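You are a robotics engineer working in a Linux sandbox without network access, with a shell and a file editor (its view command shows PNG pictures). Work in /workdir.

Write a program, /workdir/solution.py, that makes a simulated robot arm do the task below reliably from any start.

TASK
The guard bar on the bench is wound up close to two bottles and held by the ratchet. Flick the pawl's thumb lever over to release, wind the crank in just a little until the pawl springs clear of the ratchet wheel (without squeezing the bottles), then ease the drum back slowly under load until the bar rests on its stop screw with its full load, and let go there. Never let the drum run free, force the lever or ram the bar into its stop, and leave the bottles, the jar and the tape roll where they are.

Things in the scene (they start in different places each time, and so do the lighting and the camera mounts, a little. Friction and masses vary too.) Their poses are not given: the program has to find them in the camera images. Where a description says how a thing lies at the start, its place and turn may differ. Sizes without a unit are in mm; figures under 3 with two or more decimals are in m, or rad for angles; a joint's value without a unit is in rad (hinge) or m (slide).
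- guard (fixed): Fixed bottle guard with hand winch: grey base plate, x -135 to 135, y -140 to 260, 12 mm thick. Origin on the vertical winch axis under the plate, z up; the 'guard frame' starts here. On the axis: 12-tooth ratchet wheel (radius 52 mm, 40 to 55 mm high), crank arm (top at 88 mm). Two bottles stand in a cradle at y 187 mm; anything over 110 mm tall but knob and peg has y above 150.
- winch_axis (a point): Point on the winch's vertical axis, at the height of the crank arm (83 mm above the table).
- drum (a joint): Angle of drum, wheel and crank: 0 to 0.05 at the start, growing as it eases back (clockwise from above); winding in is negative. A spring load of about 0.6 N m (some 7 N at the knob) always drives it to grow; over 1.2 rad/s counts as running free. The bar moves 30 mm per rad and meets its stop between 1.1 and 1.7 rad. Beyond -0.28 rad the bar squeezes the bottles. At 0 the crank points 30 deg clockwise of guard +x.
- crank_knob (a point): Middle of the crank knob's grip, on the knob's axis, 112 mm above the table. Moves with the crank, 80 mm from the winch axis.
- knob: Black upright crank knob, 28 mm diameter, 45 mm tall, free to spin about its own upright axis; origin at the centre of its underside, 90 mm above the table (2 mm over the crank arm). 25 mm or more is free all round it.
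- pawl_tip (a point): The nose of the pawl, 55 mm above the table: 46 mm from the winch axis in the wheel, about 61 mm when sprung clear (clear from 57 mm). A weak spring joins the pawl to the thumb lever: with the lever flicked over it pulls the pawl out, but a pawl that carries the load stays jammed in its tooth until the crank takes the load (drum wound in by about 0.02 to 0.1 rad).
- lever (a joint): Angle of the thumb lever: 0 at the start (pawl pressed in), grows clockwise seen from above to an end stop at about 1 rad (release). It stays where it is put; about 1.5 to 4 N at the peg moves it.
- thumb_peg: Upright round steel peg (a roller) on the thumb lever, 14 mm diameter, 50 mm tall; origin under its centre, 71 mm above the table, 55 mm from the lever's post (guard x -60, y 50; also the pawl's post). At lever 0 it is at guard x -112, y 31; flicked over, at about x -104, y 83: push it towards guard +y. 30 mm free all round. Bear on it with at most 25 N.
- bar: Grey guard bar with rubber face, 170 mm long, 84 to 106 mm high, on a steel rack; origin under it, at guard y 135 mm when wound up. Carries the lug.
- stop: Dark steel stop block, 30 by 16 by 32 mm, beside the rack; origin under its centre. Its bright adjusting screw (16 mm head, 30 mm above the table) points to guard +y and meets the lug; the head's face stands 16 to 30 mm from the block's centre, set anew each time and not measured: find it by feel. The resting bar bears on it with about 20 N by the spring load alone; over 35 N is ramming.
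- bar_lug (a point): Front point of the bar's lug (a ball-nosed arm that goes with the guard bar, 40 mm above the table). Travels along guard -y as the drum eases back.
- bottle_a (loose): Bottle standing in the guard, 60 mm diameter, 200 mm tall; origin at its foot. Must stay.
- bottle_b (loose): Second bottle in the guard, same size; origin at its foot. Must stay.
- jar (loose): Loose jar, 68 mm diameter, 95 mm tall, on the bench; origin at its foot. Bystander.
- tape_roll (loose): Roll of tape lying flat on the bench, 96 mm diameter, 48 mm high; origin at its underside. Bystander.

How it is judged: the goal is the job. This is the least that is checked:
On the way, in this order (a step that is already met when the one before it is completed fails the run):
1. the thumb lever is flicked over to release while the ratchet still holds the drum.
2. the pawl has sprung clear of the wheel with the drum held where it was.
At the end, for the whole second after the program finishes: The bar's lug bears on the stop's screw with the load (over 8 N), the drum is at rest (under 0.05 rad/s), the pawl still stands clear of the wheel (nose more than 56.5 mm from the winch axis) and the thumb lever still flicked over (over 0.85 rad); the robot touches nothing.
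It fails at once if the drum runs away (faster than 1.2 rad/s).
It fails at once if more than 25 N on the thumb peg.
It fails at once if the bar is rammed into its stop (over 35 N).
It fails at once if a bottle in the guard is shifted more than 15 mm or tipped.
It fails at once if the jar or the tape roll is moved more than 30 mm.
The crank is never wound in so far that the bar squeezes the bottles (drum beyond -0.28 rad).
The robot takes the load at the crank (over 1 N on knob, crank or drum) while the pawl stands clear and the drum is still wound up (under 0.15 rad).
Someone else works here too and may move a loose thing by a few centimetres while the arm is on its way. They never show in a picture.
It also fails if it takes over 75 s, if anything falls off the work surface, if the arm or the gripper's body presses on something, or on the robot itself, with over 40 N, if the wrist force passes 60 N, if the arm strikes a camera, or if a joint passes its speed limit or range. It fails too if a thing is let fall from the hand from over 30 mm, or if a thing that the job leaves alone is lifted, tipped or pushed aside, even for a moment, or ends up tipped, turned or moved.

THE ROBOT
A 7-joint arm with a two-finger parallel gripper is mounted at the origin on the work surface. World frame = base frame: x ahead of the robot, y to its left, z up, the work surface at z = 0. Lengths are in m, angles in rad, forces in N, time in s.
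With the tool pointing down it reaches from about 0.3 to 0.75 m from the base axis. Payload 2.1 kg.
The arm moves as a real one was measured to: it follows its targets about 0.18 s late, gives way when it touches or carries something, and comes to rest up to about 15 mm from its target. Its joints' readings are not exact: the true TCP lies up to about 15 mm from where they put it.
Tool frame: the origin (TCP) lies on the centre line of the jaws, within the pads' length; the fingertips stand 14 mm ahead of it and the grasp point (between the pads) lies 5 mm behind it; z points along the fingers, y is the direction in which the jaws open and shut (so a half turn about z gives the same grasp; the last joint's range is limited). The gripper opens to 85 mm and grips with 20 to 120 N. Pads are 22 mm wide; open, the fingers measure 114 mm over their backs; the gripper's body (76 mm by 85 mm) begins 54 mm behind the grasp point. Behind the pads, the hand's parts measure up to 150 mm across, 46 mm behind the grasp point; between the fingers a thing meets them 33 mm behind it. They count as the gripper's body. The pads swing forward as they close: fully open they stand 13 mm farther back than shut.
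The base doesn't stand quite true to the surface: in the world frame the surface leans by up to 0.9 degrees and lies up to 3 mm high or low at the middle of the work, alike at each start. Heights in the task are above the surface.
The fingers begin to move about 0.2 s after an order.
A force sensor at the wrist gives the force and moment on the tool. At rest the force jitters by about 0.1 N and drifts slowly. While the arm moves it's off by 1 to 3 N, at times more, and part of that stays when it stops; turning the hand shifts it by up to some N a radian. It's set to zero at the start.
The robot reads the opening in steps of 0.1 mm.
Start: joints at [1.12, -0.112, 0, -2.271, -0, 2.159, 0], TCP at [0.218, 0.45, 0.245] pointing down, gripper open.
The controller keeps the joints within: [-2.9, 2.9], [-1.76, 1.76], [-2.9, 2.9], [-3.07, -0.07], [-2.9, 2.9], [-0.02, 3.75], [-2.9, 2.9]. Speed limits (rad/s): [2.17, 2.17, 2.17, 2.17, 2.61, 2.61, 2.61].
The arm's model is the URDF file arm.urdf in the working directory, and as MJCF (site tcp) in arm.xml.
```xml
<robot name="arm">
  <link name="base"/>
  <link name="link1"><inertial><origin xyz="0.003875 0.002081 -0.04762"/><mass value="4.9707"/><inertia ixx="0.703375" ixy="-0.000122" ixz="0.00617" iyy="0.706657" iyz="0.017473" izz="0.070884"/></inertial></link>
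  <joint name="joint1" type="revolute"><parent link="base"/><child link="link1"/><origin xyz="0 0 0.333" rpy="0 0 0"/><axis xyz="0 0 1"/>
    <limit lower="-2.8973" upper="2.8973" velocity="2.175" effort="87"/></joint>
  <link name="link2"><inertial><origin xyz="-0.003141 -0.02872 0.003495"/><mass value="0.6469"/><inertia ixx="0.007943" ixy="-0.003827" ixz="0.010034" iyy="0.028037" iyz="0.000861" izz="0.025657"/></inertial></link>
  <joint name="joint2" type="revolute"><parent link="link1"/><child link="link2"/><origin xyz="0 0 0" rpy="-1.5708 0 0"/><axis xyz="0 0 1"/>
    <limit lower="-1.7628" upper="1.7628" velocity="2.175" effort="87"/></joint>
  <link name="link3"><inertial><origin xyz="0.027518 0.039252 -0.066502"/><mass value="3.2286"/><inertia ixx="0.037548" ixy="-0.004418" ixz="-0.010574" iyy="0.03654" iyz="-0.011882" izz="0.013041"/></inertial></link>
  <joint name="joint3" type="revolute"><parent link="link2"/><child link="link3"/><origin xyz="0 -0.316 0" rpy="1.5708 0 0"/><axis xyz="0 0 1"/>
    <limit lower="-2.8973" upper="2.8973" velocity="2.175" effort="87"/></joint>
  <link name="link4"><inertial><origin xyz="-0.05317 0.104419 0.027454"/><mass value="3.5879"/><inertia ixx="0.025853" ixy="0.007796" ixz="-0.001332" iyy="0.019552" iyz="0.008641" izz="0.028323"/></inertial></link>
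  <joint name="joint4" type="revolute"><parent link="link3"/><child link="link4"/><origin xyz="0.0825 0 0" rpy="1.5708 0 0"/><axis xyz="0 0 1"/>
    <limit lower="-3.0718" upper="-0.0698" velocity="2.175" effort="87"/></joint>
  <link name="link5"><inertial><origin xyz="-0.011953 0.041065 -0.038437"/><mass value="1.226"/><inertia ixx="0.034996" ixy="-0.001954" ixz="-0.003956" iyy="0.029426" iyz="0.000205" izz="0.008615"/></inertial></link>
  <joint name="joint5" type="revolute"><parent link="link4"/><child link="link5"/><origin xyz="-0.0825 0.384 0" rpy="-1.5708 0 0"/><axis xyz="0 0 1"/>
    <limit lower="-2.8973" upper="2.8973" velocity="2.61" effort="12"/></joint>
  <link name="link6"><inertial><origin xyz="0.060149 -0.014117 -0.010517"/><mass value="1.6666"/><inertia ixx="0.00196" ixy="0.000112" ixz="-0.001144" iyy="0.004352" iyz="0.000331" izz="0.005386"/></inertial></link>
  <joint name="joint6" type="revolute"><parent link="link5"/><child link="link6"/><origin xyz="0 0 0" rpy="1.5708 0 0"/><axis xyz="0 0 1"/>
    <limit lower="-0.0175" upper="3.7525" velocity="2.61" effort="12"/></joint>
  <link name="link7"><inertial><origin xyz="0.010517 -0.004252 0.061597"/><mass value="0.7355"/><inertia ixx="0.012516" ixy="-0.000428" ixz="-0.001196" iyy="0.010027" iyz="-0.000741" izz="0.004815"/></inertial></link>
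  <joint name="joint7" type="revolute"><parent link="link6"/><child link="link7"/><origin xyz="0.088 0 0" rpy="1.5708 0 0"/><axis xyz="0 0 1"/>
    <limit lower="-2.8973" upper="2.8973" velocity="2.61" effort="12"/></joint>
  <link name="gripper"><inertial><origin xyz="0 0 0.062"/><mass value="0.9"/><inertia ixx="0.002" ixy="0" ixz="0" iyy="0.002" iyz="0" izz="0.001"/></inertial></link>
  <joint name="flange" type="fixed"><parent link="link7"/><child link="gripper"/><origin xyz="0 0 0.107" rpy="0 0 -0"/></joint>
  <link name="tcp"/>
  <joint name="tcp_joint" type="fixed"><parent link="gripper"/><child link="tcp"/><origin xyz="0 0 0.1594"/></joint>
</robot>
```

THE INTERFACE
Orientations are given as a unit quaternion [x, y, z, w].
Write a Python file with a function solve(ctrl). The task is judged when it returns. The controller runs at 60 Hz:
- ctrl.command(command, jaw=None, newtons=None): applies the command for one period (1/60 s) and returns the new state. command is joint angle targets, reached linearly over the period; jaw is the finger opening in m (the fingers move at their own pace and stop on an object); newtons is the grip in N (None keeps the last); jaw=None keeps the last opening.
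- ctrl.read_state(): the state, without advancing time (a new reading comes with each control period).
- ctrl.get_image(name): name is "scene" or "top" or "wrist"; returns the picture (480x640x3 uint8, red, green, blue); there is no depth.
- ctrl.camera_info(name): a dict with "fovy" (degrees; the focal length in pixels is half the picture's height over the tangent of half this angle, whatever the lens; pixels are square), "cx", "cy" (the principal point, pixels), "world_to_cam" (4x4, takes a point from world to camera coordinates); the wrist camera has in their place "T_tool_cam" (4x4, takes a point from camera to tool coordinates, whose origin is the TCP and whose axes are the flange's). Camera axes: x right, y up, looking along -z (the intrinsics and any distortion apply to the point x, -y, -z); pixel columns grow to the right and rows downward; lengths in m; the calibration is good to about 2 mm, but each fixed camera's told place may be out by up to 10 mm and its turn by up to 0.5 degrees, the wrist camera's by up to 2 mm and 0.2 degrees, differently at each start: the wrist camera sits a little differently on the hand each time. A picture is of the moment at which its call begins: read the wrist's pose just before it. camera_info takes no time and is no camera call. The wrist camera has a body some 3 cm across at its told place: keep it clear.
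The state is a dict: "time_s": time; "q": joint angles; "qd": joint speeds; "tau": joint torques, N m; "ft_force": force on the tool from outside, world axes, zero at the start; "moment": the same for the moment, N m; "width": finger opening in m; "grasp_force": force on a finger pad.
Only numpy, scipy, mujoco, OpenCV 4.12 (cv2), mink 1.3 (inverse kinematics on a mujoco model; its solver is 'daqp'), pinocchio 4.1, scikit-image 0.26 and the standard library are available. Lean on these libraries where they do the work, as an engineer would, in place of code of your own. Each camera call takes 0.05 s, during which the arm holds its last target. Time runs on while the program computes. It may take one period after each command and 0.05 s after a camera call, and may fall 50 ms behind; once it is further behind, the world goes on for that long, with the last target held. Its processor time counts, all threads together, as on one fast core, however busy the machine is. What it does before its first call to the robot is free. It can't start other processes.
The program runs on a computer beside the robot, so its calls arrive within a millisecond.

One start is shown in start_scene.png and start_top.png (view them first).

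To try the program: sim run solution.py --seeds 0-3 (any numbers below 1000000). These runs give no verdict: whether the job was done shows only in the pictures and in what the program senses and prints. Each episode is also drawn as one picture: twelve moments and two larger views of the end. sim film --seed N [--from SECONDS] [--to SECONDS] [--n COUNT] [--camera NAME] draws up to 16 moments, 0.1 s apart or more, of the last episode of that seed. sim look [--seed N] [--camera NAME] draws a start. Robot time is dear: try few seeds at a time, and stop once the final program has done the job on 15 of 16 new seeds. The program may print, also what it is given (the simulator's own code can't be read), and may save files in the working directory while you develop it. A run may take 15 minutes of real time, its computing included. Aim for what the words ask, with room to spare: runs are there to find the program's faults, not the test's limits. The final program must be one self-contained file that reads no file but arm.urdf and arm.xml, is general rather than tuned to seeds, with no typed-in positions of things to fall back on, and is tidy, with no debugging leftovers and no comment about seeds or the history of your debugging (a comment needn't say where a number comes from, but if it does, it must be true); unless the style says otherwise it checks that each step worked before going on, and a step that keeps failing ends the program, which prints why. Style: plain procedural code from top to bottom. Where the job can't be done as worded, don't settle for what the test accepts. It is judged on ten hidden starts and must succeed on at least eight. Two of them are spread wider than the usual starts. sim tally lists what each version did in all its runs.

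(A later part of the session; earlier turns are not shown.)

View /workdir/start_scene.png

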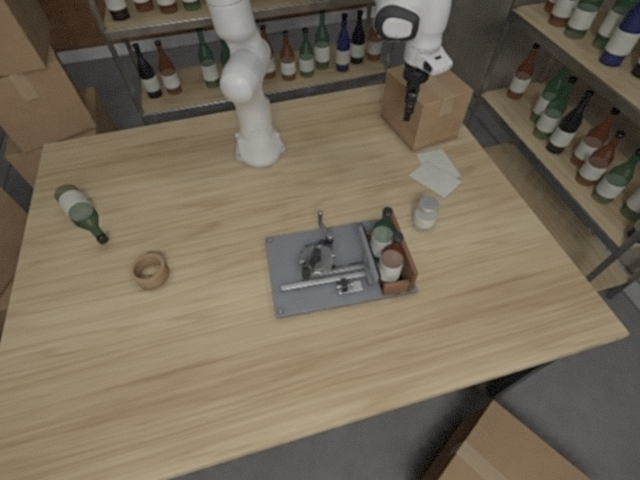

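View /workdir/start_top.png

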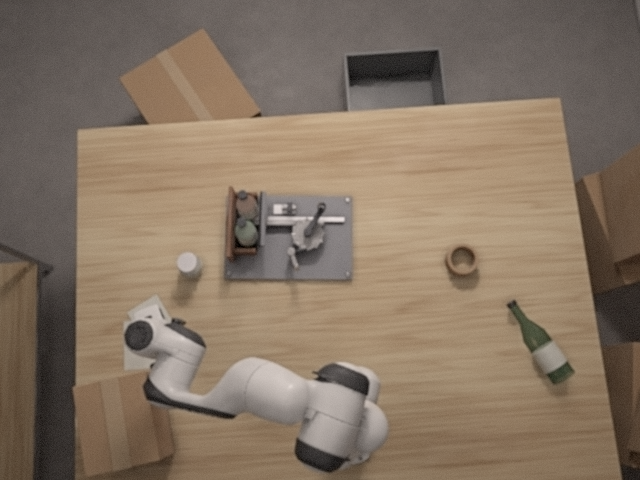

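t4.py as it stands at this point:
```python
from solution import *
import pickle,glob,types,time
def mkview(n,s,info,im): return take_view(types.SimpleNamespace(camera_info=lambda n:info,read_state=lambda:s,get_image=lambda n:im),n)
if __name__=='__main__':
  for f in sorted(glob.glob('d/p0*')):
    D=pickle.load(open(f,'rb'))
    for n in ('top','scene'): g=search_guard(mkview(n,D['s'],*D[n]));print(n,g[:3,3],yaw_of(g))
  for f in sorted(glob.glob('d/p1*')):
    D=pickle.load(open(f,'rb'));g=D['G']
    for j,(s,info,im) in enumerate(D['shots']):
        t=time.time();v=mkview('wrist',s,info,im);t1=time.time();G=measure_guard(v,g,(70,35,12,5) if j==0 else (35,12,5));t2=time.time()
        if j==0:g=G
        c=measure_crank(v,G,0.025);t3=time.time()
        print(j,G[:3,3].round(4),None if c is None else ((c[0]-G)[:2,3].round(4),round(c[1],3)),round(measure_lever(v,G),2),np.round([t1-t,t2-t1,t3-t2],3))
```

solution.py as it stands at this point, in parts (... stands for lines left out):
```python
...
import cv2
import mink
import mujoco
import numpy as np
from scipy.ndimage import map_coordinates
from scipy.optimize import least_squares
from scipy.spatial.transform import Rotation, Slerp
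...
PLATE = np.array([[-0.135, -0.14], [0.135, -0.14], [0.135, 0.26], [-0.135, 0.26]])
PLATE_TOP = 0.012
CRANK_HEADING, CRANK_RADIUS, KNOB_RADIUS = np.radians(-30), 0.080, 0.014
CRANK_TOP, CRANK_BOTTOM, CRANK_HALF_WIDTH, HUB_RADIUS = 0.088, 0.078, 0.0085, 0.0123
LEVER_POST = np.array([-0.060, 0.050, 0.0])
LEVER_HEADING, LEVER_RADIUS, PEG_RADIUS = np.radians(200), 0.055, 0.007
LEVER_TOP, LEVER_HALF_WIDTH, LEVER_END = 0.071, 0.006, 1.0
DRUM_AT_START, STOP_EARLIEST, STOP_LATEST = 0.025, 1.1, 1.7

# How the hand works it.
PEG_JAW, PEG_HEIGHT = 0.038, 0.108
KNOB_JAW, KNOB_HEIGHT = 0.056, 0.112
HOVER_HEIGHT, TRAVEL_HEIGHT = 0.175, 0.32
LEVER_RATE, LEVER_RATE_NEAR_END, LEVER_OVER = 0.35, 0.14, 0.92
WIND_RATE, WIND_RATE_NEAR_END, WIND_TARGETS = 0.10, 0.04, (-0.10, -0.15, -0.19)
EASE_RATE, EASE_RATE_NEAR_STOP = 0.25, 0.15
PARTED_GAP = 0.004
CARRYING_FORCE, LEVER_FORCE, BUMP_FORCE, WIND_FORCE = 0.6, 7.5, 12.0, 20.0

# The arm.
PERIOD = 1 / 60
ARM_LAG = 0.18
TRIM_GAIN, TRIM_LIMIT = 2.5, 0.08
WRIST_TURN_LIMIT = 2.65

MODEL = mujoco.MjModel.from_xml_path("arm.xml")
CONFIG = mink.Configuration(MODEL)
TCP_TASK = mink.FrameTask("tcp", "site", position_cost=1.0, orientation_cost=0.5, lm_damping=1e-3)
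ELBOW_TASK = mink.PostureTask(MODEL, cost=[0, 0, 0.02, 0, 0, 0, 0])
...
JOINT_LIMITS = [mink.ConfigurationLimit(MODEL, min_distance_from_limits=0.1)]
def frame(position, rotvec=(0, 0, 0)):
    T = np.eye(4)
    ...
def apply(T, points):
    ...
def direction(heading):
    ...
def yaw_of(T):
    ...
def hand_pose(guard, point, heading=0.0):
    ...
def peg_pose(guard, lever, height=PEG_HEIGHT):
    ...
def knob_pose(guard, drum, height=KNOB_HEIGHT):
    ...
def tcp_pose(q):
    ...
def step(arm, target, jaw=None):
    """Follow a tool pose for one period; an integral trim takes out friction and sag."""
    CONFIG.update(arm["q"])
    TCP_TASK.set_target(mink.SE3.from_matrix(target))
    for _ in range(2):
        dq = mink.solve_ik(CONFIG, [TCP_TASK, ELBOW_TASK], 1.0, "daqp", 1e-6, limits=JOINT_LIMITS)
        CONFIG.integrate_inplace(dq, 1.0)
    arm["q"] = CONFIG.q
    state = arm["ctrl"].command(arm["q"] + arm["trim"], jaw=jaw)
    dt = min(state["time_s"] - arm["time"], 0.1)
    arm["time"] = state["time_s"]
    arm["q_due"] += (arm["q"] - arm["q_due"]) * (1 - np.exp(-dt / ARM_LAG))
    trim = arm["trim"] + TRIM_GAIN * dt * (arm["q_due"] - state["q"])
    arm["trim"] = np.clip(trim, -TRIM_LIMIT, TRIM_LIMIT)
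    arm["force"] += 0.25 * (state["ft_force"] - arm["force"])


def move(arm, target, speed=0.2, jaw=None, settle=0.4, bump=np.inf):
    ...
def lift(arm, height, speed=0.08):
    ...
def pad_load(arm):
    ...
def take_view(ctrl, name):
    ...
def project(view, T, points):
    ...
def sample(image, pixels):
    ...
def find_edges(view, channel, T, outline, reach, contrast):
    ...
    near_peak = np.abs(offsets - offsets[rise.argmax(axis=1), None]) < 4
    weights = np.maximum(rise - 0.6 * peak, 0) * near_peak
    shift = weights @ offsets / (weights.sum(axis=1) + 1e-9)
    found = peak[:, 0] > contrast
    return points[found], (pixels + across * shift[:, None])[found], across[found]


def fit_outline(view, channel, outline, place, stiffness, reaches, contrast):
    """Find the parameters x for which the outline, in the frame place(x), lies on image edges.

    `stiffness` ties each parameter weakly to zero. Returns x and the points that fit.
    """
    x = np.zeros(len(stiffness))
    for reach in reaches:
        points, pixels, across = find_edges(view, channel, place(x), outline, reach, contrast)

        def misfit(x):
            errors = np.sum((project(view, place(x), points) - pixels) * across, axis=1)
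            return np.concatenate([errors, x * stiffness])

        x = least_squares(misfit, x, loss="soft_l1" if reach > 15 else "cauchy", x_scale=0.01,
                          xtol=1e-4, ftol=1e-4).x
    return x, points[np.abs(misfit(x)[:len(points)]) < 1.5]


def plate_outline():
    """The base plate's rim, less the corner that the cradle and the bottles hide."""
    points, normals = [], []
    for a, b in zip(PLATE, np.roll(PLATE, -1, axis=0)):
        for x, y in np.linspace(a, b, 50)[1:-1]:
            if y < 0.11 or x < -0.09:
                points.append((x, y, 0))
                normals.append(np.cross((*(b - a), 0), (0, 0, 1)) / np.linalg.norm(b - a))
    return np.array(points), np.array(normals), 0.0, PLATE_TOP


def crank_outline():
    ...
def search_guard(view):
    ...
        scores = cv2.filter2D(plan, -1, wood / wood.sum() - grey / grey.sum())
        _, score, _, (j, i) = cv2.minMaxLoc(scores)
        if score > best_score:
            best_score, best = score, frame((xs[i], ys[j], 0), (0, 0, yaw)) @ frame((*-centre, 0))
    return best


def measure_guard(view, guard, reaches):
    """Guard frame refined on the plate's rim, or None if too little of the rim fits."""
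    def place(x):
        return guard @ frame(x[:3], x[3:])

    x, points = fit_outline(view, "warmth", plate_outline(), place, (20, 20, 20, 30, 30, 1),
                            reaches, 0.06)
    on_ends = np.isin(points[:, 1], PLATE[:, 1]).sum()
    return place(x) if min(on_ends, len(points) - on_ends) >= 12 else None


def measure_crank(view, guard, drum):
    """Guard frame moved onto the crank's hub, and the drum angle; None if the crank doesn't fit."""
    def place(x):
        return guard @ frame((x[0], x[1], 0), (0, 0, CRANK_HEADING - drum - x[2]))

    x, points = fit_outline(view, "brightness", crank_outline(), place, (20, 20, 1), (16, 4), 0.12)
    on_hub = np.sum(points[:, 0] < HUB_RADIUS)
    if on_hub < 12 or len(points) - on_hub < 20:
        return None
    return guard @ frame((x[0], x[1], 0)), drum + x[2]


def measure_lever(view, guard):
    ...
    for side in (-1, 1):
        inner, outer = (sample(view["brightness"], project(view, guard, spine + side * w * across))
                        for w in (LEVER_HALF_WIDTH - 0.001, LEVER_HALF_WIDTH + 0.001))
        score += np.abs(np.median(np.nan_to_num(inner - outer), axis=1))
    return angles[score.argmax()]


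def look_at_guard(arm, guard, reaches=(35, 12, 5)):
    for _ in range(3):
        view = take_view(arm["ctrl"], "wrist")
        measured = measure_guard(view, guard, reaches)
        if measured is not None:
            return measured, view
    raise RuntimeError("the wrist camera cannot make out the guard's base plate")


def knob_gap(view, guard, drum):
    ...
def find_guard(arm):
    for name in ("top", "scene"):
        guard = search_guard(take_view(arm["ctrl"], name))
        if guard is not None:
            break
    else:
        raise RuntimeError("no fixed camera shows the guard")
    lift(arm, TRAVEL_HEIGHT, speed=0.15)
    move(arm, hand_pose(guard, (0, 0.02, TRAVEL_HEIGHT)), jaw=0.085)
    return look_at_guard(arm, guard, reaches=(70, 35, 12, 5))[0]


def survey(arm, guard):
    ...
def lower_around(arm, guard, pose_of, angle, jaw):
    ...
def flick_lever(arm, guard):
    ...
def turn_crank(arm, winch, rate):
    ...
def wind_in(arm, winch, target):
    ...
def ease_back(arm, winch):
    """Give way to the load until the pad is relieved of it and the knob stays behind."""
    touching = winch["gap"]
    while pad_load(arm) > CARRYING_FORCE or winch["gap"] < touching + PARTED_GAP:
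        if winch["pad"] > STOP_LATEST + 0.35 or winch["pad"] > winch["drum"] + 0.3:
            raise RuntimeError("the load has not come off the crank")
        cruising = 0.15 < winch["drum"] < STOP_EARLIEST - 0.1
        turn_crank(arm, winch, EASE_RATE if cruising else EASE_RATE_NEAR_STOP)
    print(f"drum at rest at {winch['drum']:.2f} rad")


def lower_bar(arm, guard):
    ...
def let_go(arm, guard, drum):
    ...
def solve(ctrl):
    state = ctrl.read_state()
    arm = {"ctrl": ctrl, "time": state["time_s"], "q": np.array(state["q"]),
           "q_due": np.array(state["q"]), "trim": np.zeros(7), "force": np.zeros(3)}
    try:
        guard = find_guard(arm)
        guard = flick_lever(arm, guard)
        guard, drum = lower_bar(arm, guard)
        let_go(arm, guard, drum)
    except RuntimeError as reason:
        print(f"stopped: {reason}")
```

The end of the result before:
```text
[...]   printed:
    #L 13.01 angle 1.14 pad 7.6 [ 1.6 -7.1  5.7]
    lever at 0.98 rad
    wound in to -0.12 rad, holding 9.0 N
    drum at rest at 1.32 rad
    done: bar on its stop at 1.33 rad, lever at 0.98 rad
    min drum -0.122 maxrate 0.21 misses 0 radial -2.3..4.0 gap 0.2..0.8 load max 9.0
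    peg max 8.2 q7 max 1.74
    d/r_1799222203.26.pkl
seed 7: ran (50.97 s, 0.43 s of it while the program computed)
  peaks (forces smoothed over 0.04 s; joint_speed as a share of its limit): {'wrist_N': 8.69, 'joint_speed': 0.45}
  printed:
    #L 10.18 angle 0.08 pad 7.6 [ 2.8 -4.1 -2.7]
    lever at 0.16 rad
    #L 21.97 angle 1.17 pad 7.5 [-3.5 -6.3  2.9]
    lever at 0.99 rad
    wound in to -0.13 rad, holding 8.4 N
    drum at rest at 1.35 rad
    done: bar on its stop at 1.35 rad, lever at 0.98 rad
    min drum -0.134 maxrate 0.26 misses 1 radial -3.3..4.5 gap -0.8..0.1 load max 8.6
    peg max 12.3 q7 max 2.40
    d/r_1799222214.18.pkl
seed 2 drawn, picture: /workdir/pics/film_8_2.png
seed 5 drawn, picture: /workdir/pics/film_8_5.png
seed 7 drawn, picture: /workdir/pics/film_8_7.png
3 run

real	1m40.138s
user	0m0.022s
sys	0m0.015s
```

```bash
cd /workdir; cat > t5.py <<'E'
from t4 import *
import sys
np.set_printoptions(suppress=True,linewidth=170,precision=3)
def load(f):
    log,T,shots=pickle.load(open(f,'rb'))
    return log,T,[(n,s,i,cv2.imdecode(im,1)) for n,s,i,im in shots]
def trace(log,t0,t1,k):
    for q,s in [l for l in log if t0<l[1]['time_s']<t1][::k]:
        print('%.2f'%s['time_s'],(tcp_pose(s['q'])[:3,3]*1000).round(1),((tcp_pose(q)-tcp_pose(s['q']))[:3,3]*1000).round(1),s['ft_force'].round(1),round(2*s['grasp_force'],1),s['width'])
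E
python - <<'E'
from t5 import *
log,T,shots=load('d/r_1799222214.18.pkl')
trace(log,9.3,10.6,3);print();trace(log,18,22.6,9)
log,T,sh2=load('d/r_1799222231.76.pkl')
print(T[:45])
I=[shots[i][3] for i in (1,2,3,6,20,60)]+[sh2[i][3] for i in (25,40,-3)]
cv2.imwrite('m.png',np.vstack([np.hstack(I[i:i+3]) for i in (0,3,6)])[...,::-1])
E
sim film --seed 7 --from 9.2 --to 10.8 --n 6 --camera wrist
```

View /workdir/m.png

```text
9.32 [495.5  75.5  59.4] [ 2.5  3.6 -2.3] [-1.2 -3.2  0.6] 0.8 0.038045999999999996
9.37 [495.5  75.5  59.4] [ 2.6  4.4 -2.2] [-1.1 -3.3  0.7] 0.8 0.038045999999999996
9.42 [495.5  75.5  59.4] [ 2.7  5.4 -2.1] [-1.3 -3.3  0.6] 0.8 0.038045999999999996
9.47 [495.5  75.5  59.4] [ 2.7  6.5 -2. ] [-1.2 -3.8  0.6] 1.2 0.038045999999999996
9.52 [495.5  75.6  59.4] [ 2.8  7.7 -2. ] [-1.2 -4.1  0.8] 1.5 0.038045999999999996
9.57 [495.5  75.6  59.4] [ 2.9  8.9 -1.9] [-1.1 -4.3  0.9] 1.9 0.038045999999999996
9.62 [495.5  75.7  59.4] [ 3.  10.2 -1.8] [-1.  -4.3  1. ] 2.0 0.038045999999999996
9.67 [495.5  75.9  59.4] [ 3.1 11.4 -1.8] [-0.9 -4.5  0.9] 2.0 0.038045999999999996
9.72 [495.5  76.2  59.5] [ 3.2 12.6 -1.7] [-0.6 -4.9  0.5] 2.1 0.038045999999999996
9.77 [495.4  76.8  59.5] [ 3.3 13.6 -1.7] [-0.3 -4.9 -0.1] 2.1 0.038045999999999996
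9.82 [495.5  77.4  59.5] [ 3.4 14.5 -1.7] [-0.  -5.3 -0.7] 2.1 0.038045999999999996
9.87 [495.5  78.2  59.6] [ 3.4 15.4 -1.7] [ 1.3 -4.8 -2. ] 2.4 0.038045999999999996
9.92 [495.6  78.9  59.6] [ 3.5 16.3 -1.6] [ 1.9 -5.8 -2.3] 2.7 0.038045999999999996
9.97 [495.7  79.7  59.6] [ 3.4 17.3 -1.6] [ 1.9 -6.2 -1.8] 2.9 0.038045999999999996
10.02 [495.9  80.5  59.6] [ 3.3 18.2 -1.6] [ 2.  -5.4 -2.2] 3.1 0.038045999999999996
10.07 [496.2  81.3  59.7] [ 3.2 19.  -1.6] [ 1.8 -6.7 -2.7] 3.7 0.038045999999999996
10.12 [496.4  82.3  59.7] [ 3.  19.8 -1.6] [ 2.  -7.1 -2.2] 5.0 0.038045999999999996
10.17 [496.7  83.2  59.7] [ 2.8 20.6 -1.6] [ 1.6 -7.8 -1.8] 6.9 0.037944
10.22 [496.9  84.   59.7] [ 2.6 20.7 -1.6] [ 1.  -8.  -1.8] 9.0 0.037944
10.27 [497.   84.7  59.7] [ 2.4 20.1 -1.6] [ 1.4 -8.8 -1.2] 10.9 0.037944
10.32 [497.   85.2  59.7] [ 2.3 19.3 -1.5] [ 1.  -9.2 -1.2] 12.0 0.037944
10.37 [497.   85.4  59.7] [ 2.3 18.3 -1.5] [ 0.6 -9.5 -0.8] 12.3 0.037944
10.42 [497.   85.4  59.7] [ 2.2 17.2 -1.5] [-0.2 -9.2  0.2] 12.1 0.037944
10.47 [497.   85.4  59.7] [ 2.2 16.  -1.5] [-0.5 -9.   0.3] 12.0 0.037944
10.52 [497.   85.4  59.7] [ 2.1 14.9 -1.4] [-0.5 -8.4  0.8] 11.6 0.037944
10.57 [497.   85.3  59.7] [ 2.1 13.8 -1.4] [-0.6 -7.9  0.8] 11.2 0.037944

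18.02 [501.4 134.  116.1] [-0.3  5.4 -2.1] [-0.4 -2.9  0.9] 0.0 0.038045999999999996
18.17 [500.7 136.9 116.2] [ 2.1  5.2 -2.2] [-0.7 -2.4 -0.1] 0.0 0.038045999999999996
18.32 [500.2 138.9 116.2] [ 4.9  5.8 -2.4] [-1.6 -4.6  0.7] 2.1 0.038045999999999996
18.47 [500.2 139.1 116.2] [ 8.   8.9 -2.4] [-1.5 -4.8  1. ] 2.0 0.038045999999999996
18.62 [500.4 140.7 116.3] [11.3 11.1 -2.7] [-1.8 -5.2 -0.1] 2.5 0.038045999999999996
18.77 [502.2 144.5 116.4] [13.4 11.2 -2.9] [-2.2 -5.5  0.4] 2.8 0.038045999999999996
18.92 [505.7 148.6 116.5] [13.4 10.2 -3.2] [-3.1 -4.6  2. ] 2.9 0.038045999999999996
19.07 [509.4 151.9 116.5] [12.4  9.5 -3.4] [-1.9 -5.2  1.1] 3.0 0.038045999999999996
19.22 [512.6 154.3 116.5] [11.5  9.3 -3.6] [-1.7 -5.8  1.1] 3.1 0.038045999999999996
19.37 [515.2 156.4 116.5] [10.8  9.3 -3.7] [-2.5 -5.4  1.3] 3.2 0.038045999999999996
19.52 [517.4 158.4 116.5] [10.5  9.5 -3.8] [-2.9 -5.3  1.1] 3.4 0.038045999999999996
19.67 [519.3 160.3 116.5] [10.6  9.6 -3.9] [-2.7 -5.7  1.3] 3.5 0.038045999999999996
19.82 [521.2 162.  116.6] [ 9.9  9.2 -4. ] [-2.7 -5.7  1.9] 3.7 0.038045999999999996
19.97 [522.7 163.2 116.6] [ 9.1  8.8 -4. ] [-2.9 -5.9  2. ] 3.7 0.038045999999999996
20.12 [523.7 164.  116.6] [ 8.9  8.8 -4.1] [-2.8 -5.5  2.3] 3.7 0.038045999999999996
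20.27 [524.4 164.6 116.6] [ 9.   9.1 -4.1] [-2.6 -5.7  2.1] 3.8 0.038045999999999996
20.42 [525.2 165.1 116.6] [ 9.1  9.4 -4.2] [-2.9 -5.8  2. ] 3.9 0.038045999999999996
20.57 [526.  165.7 116.6] [ 9.3  9.7 -4.2] [-3.  -6.5  2.2] 4.0 0.038045999999999996
20.72 [527.  166.4 116.7] [ 9.5 10.  -4.3] [-3.1 -6.4  2.1] 4.1 0.038045999999999996
20.87 [528.  167.  116.7] [ 9.6 10.2 -4.3] [-2.9 -6.3  2.3] 4.2 0.038045999999999996
21.02 [529.  167.6 116.7] [ 9.7 10.4 -4.3] [-2.9 -6.1  2.1] 4.3 0.038045999999999996
21.17 [530.  168.2 116.7] [ 9.7 10.7 -4.4] [-3.  -6.6  2.3] 4.4 0.038045999999999996
21.32 [531.1 168.7 116.7] [ 9.8 11.  -4.4] [-3.1 -6.8  2.2] 4.5 0.038045999999999996
21.47 [532.  169.  116.7] [10.  11.4 -4.4] [-3.7 -7.4  3. ] 5.5 0.038045999999999996
21.62 [532.4 168.9 116.7] [10.9 12.4 -4.3] [-3.7 -8.   2.2] 5.8 0.038045999999999996
21.77 [533.  168.7 116.7] [11.8 13.7 -4.3] [-3.6 -8.5  2.6] 6.5 0.038045999999999996
21.92 [533.8 168.4 116.7] [12.6 15.4 -4.2] [-4.1 -9.   2.8] 7.3 0.038045999999999996
22.07 [534.7 168.1 116.7] [11.8 16.5 -4.2] [ -4.5 -10.    3.1] 8.1 0.038045999999999996
22.22 [535.  167.9 116.6] [ 7.5 15.3 -4.1] [-4.4 -9.5  3.2] 7.9 0.038045999999999996
22.37 [535.  167.9 116.7] [ 1.1 12.3 -4. ] [-4.4 -9.8  3. ] 7.8 0.038045999999999996
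22.52 [534.9 167.8 116.5] [-5.6  9.2 -3.8] [-3.4 -9.1  5.1] 7.0 0.038045999999999996
[[21.258  0.18   0.022 16.272  0.     0.     3.275 16.874  0.136]
 [21.508  0.16   0.022 14.194  0.     0.     4.826 14.965 -1.863]
 [21.758  0.14   0.022 12.882  0.     0.     5.252 13.604 -2.045]
 [22.008  0.12   0.022 10.721  0.     0.     3.43  11.096 -0.444]
 [22.258  0.1    0.021  7.964  0.     0.     1.582  8.086  0.336]
 [22.508  0.08   0.02   5.974  0.     0.     0.953  6.023  0.17 ]
 [22.758  0.06   0.02   4.519  0.     0.     0.694  4.543 -0.035]
 [23.008  0.04   0.02   3.015  0.     0.     0.331  3.02  -0.026]
 [23.258  0.02   0.02   1.379  0.     0.    -0.077  1.376  0.014]
 [23.508 -0.     0.019  0.258  0.738  0.    -0.461  0.26   0.059]
 [23.758 -0.02   0.019  0.191  1.635  0.    -0.855  0.207  0.113]
 [24.008 -0.04   0.017  0.114  2.812  0.    -0.721  0.133  0.14 ]
 [24.258 -0.06   0.015 -0.013  4.479  0.    -0.54  -0.005  0.175]
 [24.508 -0.08   0.011 -0.069  6.316  0.    -0.694 -0.055  0.205]
 [24.758 -0.1    0.004 -0.141  7.586  0.    -0.788 -0.125  0.203]
 [25.008 -0.108 -0.029 -0.124  8.448  0.    -0.48  -0.125  0.18 ]
 [25.258 -0.116 -0.058 -0.14   8.485  0.    -0.298 -0.143  0.128]
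 [25.508 -0.124 -0.087 -0.128  8.469  0.    -0.029 -0.134  0.103]
 [25.758 -0.132 -0.107 -0.159  8.691  0.     0.156 -0.164  0.092]
 [26.008 -0.132 -0.112 -0.084  8.786  0.     0.102 -0.088  0.099]
 [26.258 -0.132 -0.111 -0.124  8.812  0.     0.105 -0.129  0.07 ]
 [26.508 -0.102 -0.111 -0.123  8.733  0.     0.101 -0.128  0.082]
 [26.758 -0.072 -0.11  -0.138  7.285  0.     0.224 -0.145  0.076]
 [27.008 -0.042 -0.108 -0.173  6.964  0.     0.783 -0.162  0.056]
 [27.258 -0.012 -0.099 -0.132  6.787  0.     1.784 -0.057  0.043]
 [27.508  0.018 -0.086  0.082  6.702  0.     3.772  0.338  0.148]
 [27.758  0.048 -0.052 -0.302  6.522  0.     7.281  0.218  0.145]
 [28.008  0.078  0.013 -0.051  6.466  0.     5.668  0.177  0.07 ]
 [28.258  0.108  0.083 -0.055  6.528  0.     1.565 -0.052  0.055]
 [28.508  0.138  0.129 -0.137  6.555  0.    -0.61  -0.13   0.01 ]
 [28.758  0.168  0.156 -0.161  6.542  0.    -0.499 -0.156 -0.023]
 [29.008  0.218  0.182 -0.211  6.454  0.    -0.277 -0.211 -0.041]
 [29.258  0.268  0.223 -0.138  6.401  0.    -0.073 -0.138 -0.063]
 [29.508  0.318  0.276 -0.214  6.362  0.    -0.295 -0.215 -0.117]
 [29.758  0.368  0.326 -0.117  6.332  0.    -0.666 -0.119 -0.147]
 [30.008  0.418  0.375 -0.073  6.298  0.    -1.272 -0.079 -0.192]
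 [30.258  0.468  0.424 -0.058  6.259  0.    -1.525 -0.065 -0.257]
 [30.508  0.518  0.473 -0.017  6.194  0.    -1.554 -0.026 -0.285]
 [30.758  0.568  0.523 -0.032  6.134  0.    -1.454 -0.041 -0.353]
 [31.008  0.618  0.571 -0.015  6.072  0.    -1.457 -0.026 -0.41 ]
 [31.258  0.668  0.619  0.034  6.017  0.    -1.33   0.022 -0.465]
 [31.508  0.718  0.669  0.066  5.971  0.    -1.251  0.053 -0.515]
 [31.758  0.768  0.721 -0.131  5.937  0.    -0.984 -0.138 -0.576]
 [32.008  0.818  0.772 -0.117  5.877  0.    -0.727 -0.122 -0.592]
 [32.258  0.868  0.826 -0.175  5.855  0.    -0.795 -0.177  0.046]]
picture: /workdir/pics/part_0_7.png
```

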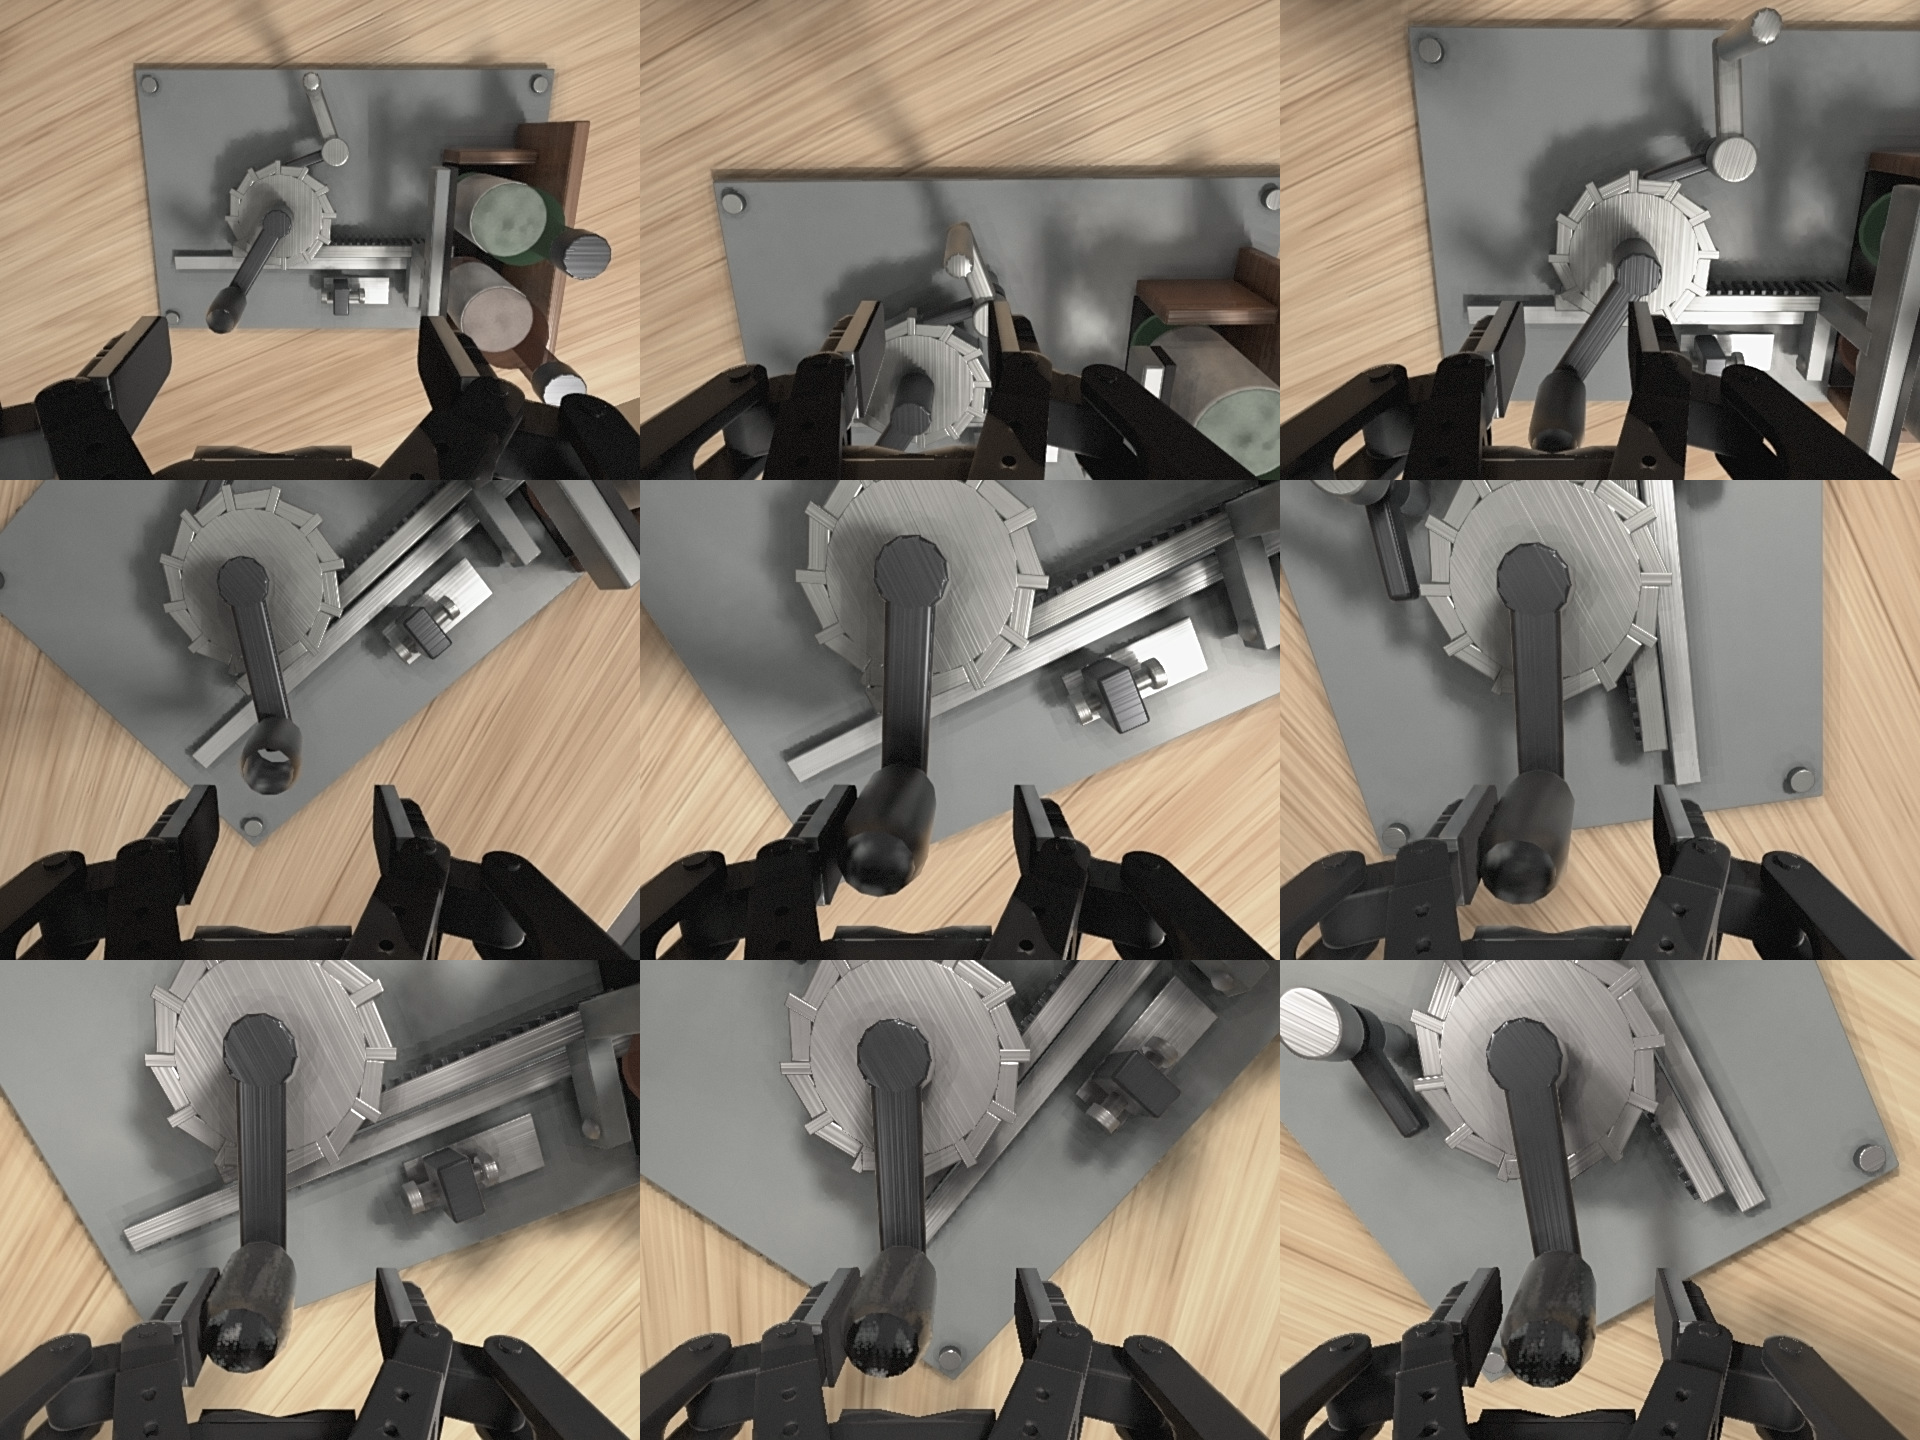

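```bash
cd /workdir; python - <<'E'
s=open('solution.py').read()
def rep(a,b):
    global s
    assert s.count(a)==1,a
    s=s.replace(a,b)
a=s.index("def fit_outline");b=s.index("def plate_outline")
s=s[:a]+'''def fit_outline(view, channel, outline, place, spread, reaches, contrast):
    """Find the parameters x for which the outline, in the frame place(x), lies on image edges.

    `spread` is how far from zero each parameter is expected. Stray edges count for little.
    Returns x and the outline's points that fit.
    """
    x = np.zeros(len(spread))
    for reach in reaches:
        points, pixels, across = find_edges(view, channel, place(x), outline, reach, contrast)

        def errors(x):
            return np.sum((project(view, place(x), points) - pixels) * across, axis=1)

        x = least_squares(lambda x: np.concatenate([np.arcsinh(errors(x)), x / spread]), x,
                          x_scale=spread, xtol=1e-4, ftol=1e-4).x
    return x, points[np.abs(errors(x)) < 1.5]


'''+s[b:]
a=s.index("def measure_guard");b=s.index("def measure_crank")
s=s[:a]+'''def measure_guard(view, guard, rough=False):
    """Guard frame refined on the plate's rim, or None if the fit is not to be trusted.

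    Two sides of the rim leave its distance open, so a rough frame needs three in view.
    A frame measured before keeps its height and tilt unless the picture says otherwise.
    """
    def place(x):
        return guard @ frame(x[:3], x[3:])

    if rough:
        spread, reaches = np.array([0.03, 0.03, 0.01, 0.015, 0.015, 0.04]), (70, 35, 12, 5)
    else:
        spread, reaches = np.array([0.006, 0.006, 0.002, 0.004, 0.004, 0.01]), (30, 12, 5)
    x, points = fit_outline(view, "warmth", plate_outline(), place, spread, reaches, 0.06)
    on_sides = np.array([np.isclose(points[:, axis], edge).sum() >= 10
                         for axis in (0, 1) for edge in np.unique(PLATE[:, axis])])
    enough = on_sides[2:].any() and on_sides[:2].sum() >= (2 if rough else 1)
    return place(x) if enough and np.all(np.abs(x) < 4 * spread) else None


'''+s[b:]
rep("""    x, points = fit_outline(view, "brightness", crank_outline(), place, (20, 20, 1), (16, 4), 0.12)
""","""    spread = np.array([0.003, 0.003, 0.05])
    x, points = fit_outline(view, "brightness", crank_outline(), place, spread, (16, 4), 0.12)
""")
rep("def look_at_guard(arm, guard, reaches=(35, 12, 5)):","def look_at_guard(arm, guard):")
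rep("measure_guard(view, guard, reaches)\n","measure_guard(view, guard)\n")
rep("""    move(arm, hand_pose(guard, (0, 0.02, TRAVEL_HEIGHT)), jaw=0.085)
    return look_at_guard(arm, guard, reaches=(70, 35, 12, 5))[0]
""","""    for above in ((0, 0.02, TRAVEL_HEIGHT), (0.03, 0.02, TRAVEL_HEIGHT + 0.08)):
        move(arm, hand_pose(guard, above))
        measured = measure_guard(take_view(arm["ctrl"], "wrist"), guard, rough=True)
        if measured is not None:
            return measured
    raise RuntimeError("the wrist camera does not find the guard where the fixed camera shows it")
""")
rep("TRIM_GAIN, TRIM_LIMIT = 2.5, 0.08","ERROR_GAIN, TRIM_GAIN, TRIM_LIMIT = 0.6, 4.0, 0.08")
rep("""    state = arm["ctrl"].command(arm["q"] + arm["trim"], jaw=jaw)
""","""    state = arm["ctrl"].command(arm["q"] + ERROR_GAIN * arm["error"] + arm["trim"], jaw=jaw)
""")
rep("""    trim = arm["trim"] + TRIM_GAIN * dt * (arm["q_due"] - state["q"])
    arm["trim"] = np.clip(trim, -TRIM_LIMIT, TRIM_LIMIT)
""","""    arm["error"] += 0.5 * (arm["q_due"] - state["q"] - arm["error"])
    arm["trim"] = np.clip(arm["trim"] + TRIM_GAIN * dt * arm["error"], -TRIM_LIMIT, TRIM_LIMIT)
""")
rep("""an integral trim takes out friction and sag.""","""joint feedback takes out friction and sag.""")
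rep('''"q_due": np.array(state["q"]), "trim": np.zeros(7), "force": np.zeros(3)}''','''"q_due": np.array(state["q"]), "error": np.zeros(7), "trim": np.zeros(7),
           "force": np.zeros(3)}''')
rep("0.35, 0.14, 0.92","0.35, 0.14, 0.90")
rep("EASE_RATE, EASE_RATE_NEAR_STOP = 0.25, 0.15","EASE_RATE, EASE_RATE_SLOW = 0.25, 0.12")
rep("else EASE_RATE_NEAR_STOP","else EASE_RATE_SLOW")
rep("cruising = 0.15 <","cruising = 0.1 <")
open('solution.py','w').write(s)
E
cat > t6.py <<'E'
from t5 import *
rng=np.random.default_rng(0)
for f in sorted(glob.glob('d/r_*')):
    log,T,shots=load(f);V=[mkview(*s) for s in shots[:8]]
    g0=search_guard(V[0]);t=time.time();G=measure_guard(V[1],g0,True);print(f,(G-g0)[:3,3]*1000,time.time()-t)
    r=[]
    for k in range(30):
        g=G@frame([*rng.uniform(-.055,.055,2),rng.uniform(-.015,.015)],[*rng.uniform(-.02,.02,2),rng.uniform(-.06,.06)])
        m=measure_guard(V[1],g,True);r.append(np.nan if m is None else np.linalg.norm(apply(m,[0,0,.11])-apply(G,[0,0,.11]))*1000)
    print(np.round(r,1))
    g=G
    for v in V[2:7]:
        t=time.time();m=measure_guard(v,g)
        print(None if m is None else (((m-G)[:3,3]*1000).round(1),round(measure_lever(v,m),2)),(v['tool'][2,3]).round(3),round(time.time()-t,3))
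        if m is not None:g=m
E
python t6.py
```

```text
d/r_1799222203.26.pkl [17.736 -9.476  6.953] 0.019245386123657227
[0.7 0.1 0.6 0.6 0.1 0.1 0.4 0.3 0.6 0.2 0.2 0.6 0.4 0.3 0.3 0.1 0.1 0.2 0.7 0.7 0.2 0.4 0.4 0.2 0.2 0.2 0.6 0.4 0.3 0. ]
(array([-2.5,  8.7,  1.3]), np.float64(0.01)) 0.182 0.015
(array([-2.5,  2.4,  0.1]), np.float64(0.98)) 0.234 0.014
(array([-3.9, -0.1, -2.1]), np.float64(-0.2)) 0.179 0.014
(array([-4.9,  1.9, -2.3]), np.float64(-0.2)) 0.119 0.014
(array([-4.9,  1.8, -2.3]), np.float64(-0.2)) 0.121 0.013
d/r_1799222214.18.pkl [13.538 -8.591  8.673] 0.018628358840942383
[0.4 0.4 0.5 0.2 0.3 0.6 0.3 0.4 0.3 0.5 0.2 0.6 0.1 0.2 0.3 0.3 0.6 0.5 0.3 0.5 0.4 0.3 0.3 0.1 0.5 0.3 0.5 0.3 0.3 0.6]
(array([ 0.3,  7. , -0.6]), np.float64(-0.01)) 0.182 0.015
(array([-4.2,  4.2, -0.7]), np.float64(0.16)) 0.179 0.015
(array([1. , 8.9, 2.5]), np.float64(0.15)) 0.182 0.014
(array([-1.8,  3.2,  0.1]), np.float64(1.0)) 0.237 0.015
(array([-6.3, -0.2, -2.7]), np.float64(-0.2)) 0.183 0.015
d/r_1799222231.76.pkl [  6.026 -12.725   5.986] 0.019334077835083008
[0.2 0.2 0.5 0.1 0.1 0.5 0.3 0.7 0.2 0.5 0.1 0.4 0.2 0.2 0.3 0.1 0.5 0.4 0.2 0.2 0.1 0.4 0.1 0.5 0.5 0.4 0.2 0.4 0.3 0.4]
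(array([ 0.9,  7. , -0.5]), np.float64(0.07)) 0.181 0.014
(array([-1.6,  3.7,  0.2]), np.float64(0.96)) 0.231 0.013
(array([-6.7,  0.2, -1.9]), np.float64(-0.2)) 0.179 0.013
(array([-7.2,  2.2, -2.1]), np.float64(-0.2)) 0.118 0.012
(array([-7.2,  2.1, -2.1]), np.float64(-0.2)) 0.12 0.012
```

```bash
cd /workdir; mkdir -p old; mv d/r_* old; cat solution.py rec.py > dev.py; sim run dev.py --seeds 2,7,11,12
```

```text
seed 2: ran (44.32 s, 0.42 s of it while the program computed)
  peaks (forces smoothed over 0.04 s; joint_speed as a share of its limit): {'wrist_N': 8.85, 'joint_speed': 0.45}
  printed:
    #L 13.48 angle 1.12 pad 7.6 [-4.6 -5.9  0.2]
    lever at 0.96 rad
    wound in to -0.11 rad, holding 8.7 N
    drum at rest at 1.46 rad
    done: bar on its stop at 1.46 rad, lever at 0.97 rad
    min drum -0.112 maxrate 0.26 misses 0 radial -1.2..2.2 gap -0.2..0.2 load max 8.8
    peg max 8.6 q7 max 2.53
    d/r_1799222413.11.pkl
seed 7: ran (42.89 s, 0.42 s of it while the program computed)
  peaks (forces smoothed over 0.04 s; joint_speed as a share of its limit): {'wrist_N': 8.93, 'joint_speed': 0.44}
  printed:
    #L 13.24 angle 1.11 pad 7.6 [-3.5 -6.2  2.8]
    lever at 0.99 rad
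    wound in to -0.12 rad, holding 8.4 N
    drum at rest at 1.35 rad
    done: bar on its stop at 1.36 rad, lever at 1.00 rad
    min drum -0.126 maxrate 0.25 misses 0 radial -1.3..2.3 gap -0.9..0.0 load max 8.5
    peg max 8.5 q7 max 2.39
    d/r_1799222380.35.pkl
seed 11: ran (41.81 s, 0.41 s of it while the program computed)
  peaks (forces smoothed over 0.04 s; joint_speed as a share of its limit): {'wrist_N': 8.73, 'joint_speed': 0.44}
  printed:
    #L 13.32 angle 1.09 pad 7.6 [-3.1 -6.3  2.1]
    lever at 0.96 rad
    wound in to -0.12 rad, holding 8.4 N
    drum at rest at 1.26 rad
    done: bar on its stop at 1.27 rad, lever at 0.97 rad
    min drum -0.116 maxrate 0.21 misses 0 radial -0.8..3.8 gap 0.2..0.8 load max 8.5
    peg max 8.4 q7 max 2.01
    d/r_1799222407.77.pkl
seed 12: ran (45.07 s, 0.42 s of it while the program computed)
  peaks (forces smoothed over 0.04 s; joint_speed as a share of its limit): {'wrist_N': 9.08, 'joint_speed': 0.44}
  printed:
    #L 13.12 angle 1.17 pad 7.6 [-0.4 -6.8  2.7]
    lever at 1.00 rad
    wound in to -0.12 rad, holding 8.4 N
    drum at rest at 1.52 rad
    done: bar on its stop at 1.52 rad, lever at 1.01 rad
    min drum -0.130 maxrate 0.21 misses 0 radial -0.7..2.4 gap -0.8..-0.3 load max 8.5
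    peg max 8.5 q7 max 2.23
    d/r_1799222385.50.pkl
seed 2 drawn, picture: /workdir/pics/film_12_2.png
seed 7 drawn, picture: /workdir/pics/film_12_7.png
seed 11 drawn, picture: /workdir/pics/film_12_11.png
seed 12 drawn, picture: /workdir/pics/film_12_12.png
4 run
```

```bash
cd /workdir; cat > t7.py <<'E'
from t5 import *
for f in sorted(glob.glob('d/r_*')):
    log,T,_=pickle.load(open(f,'rb'))
    t=np.array([l[1]['time_s'] for l in log]);P=np.array([tcp_pose(l[1]['q'])[:3,3] for l in log]);gf=np.array([l[1]['grasp_force'] for l in log])
    v=np.linalg.norm(np.diff(P,axis=0),axis=1)/np.diff(t);c=(t[1:]>T[0,0])&(gf[1:]>.3)
    print(f,'loaded max rad/s %.2f'%(v[c].max()/.08),'last loaded %.2f'%(v[c][-60:].max()/.08),'min z %.3f'%P[:,2].min(),'min load mid %.1f'%(2*gf[1:][(t[1:]>T[18,0])&(t[1:]<T[-9,0])].min()), 'touch after', gf[t>T[-1,0]].max(), 'touch before', gf[(t>15)&(t<T[0,0])].max())
E
python t7.py; sim film --seed 12 --from 12.5 --to 13.5 --n 2 --camera scene;sim film --seed 12 --from 8 --to 14 --n 6 --camera wrist
```

View /workdir/pics/film_12_12.png

```text
d/r_1799222380.35.pkl loaded max rad/s 0.28 last loaded 0.15 min z 0.110 min load mid 5.7 touch after 0.0 touch before 0.0
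d/r_1799222385.50.pkl loaded max rad/s 0.25 last loaded 0.11 min z 0.109 min load mid 5.6 touch after 0.0 touch before 0.0
d/r_1799222407.77.pkl loaded max rad/s 0.28 last loaded 0.12 min z 0.109 min load mid 5.7 touch after 0.0 touch before 0.0
d/r_1799222413.11.pkl loaded max rad/s 0.33 last loaded 0.11 min z 0.113 min load mid 5.6 touch after 0.0 touch before 0.0
picture: /workdir/pics/part_1_12.png
picture: /workdir/pics/part_2_12.png
```

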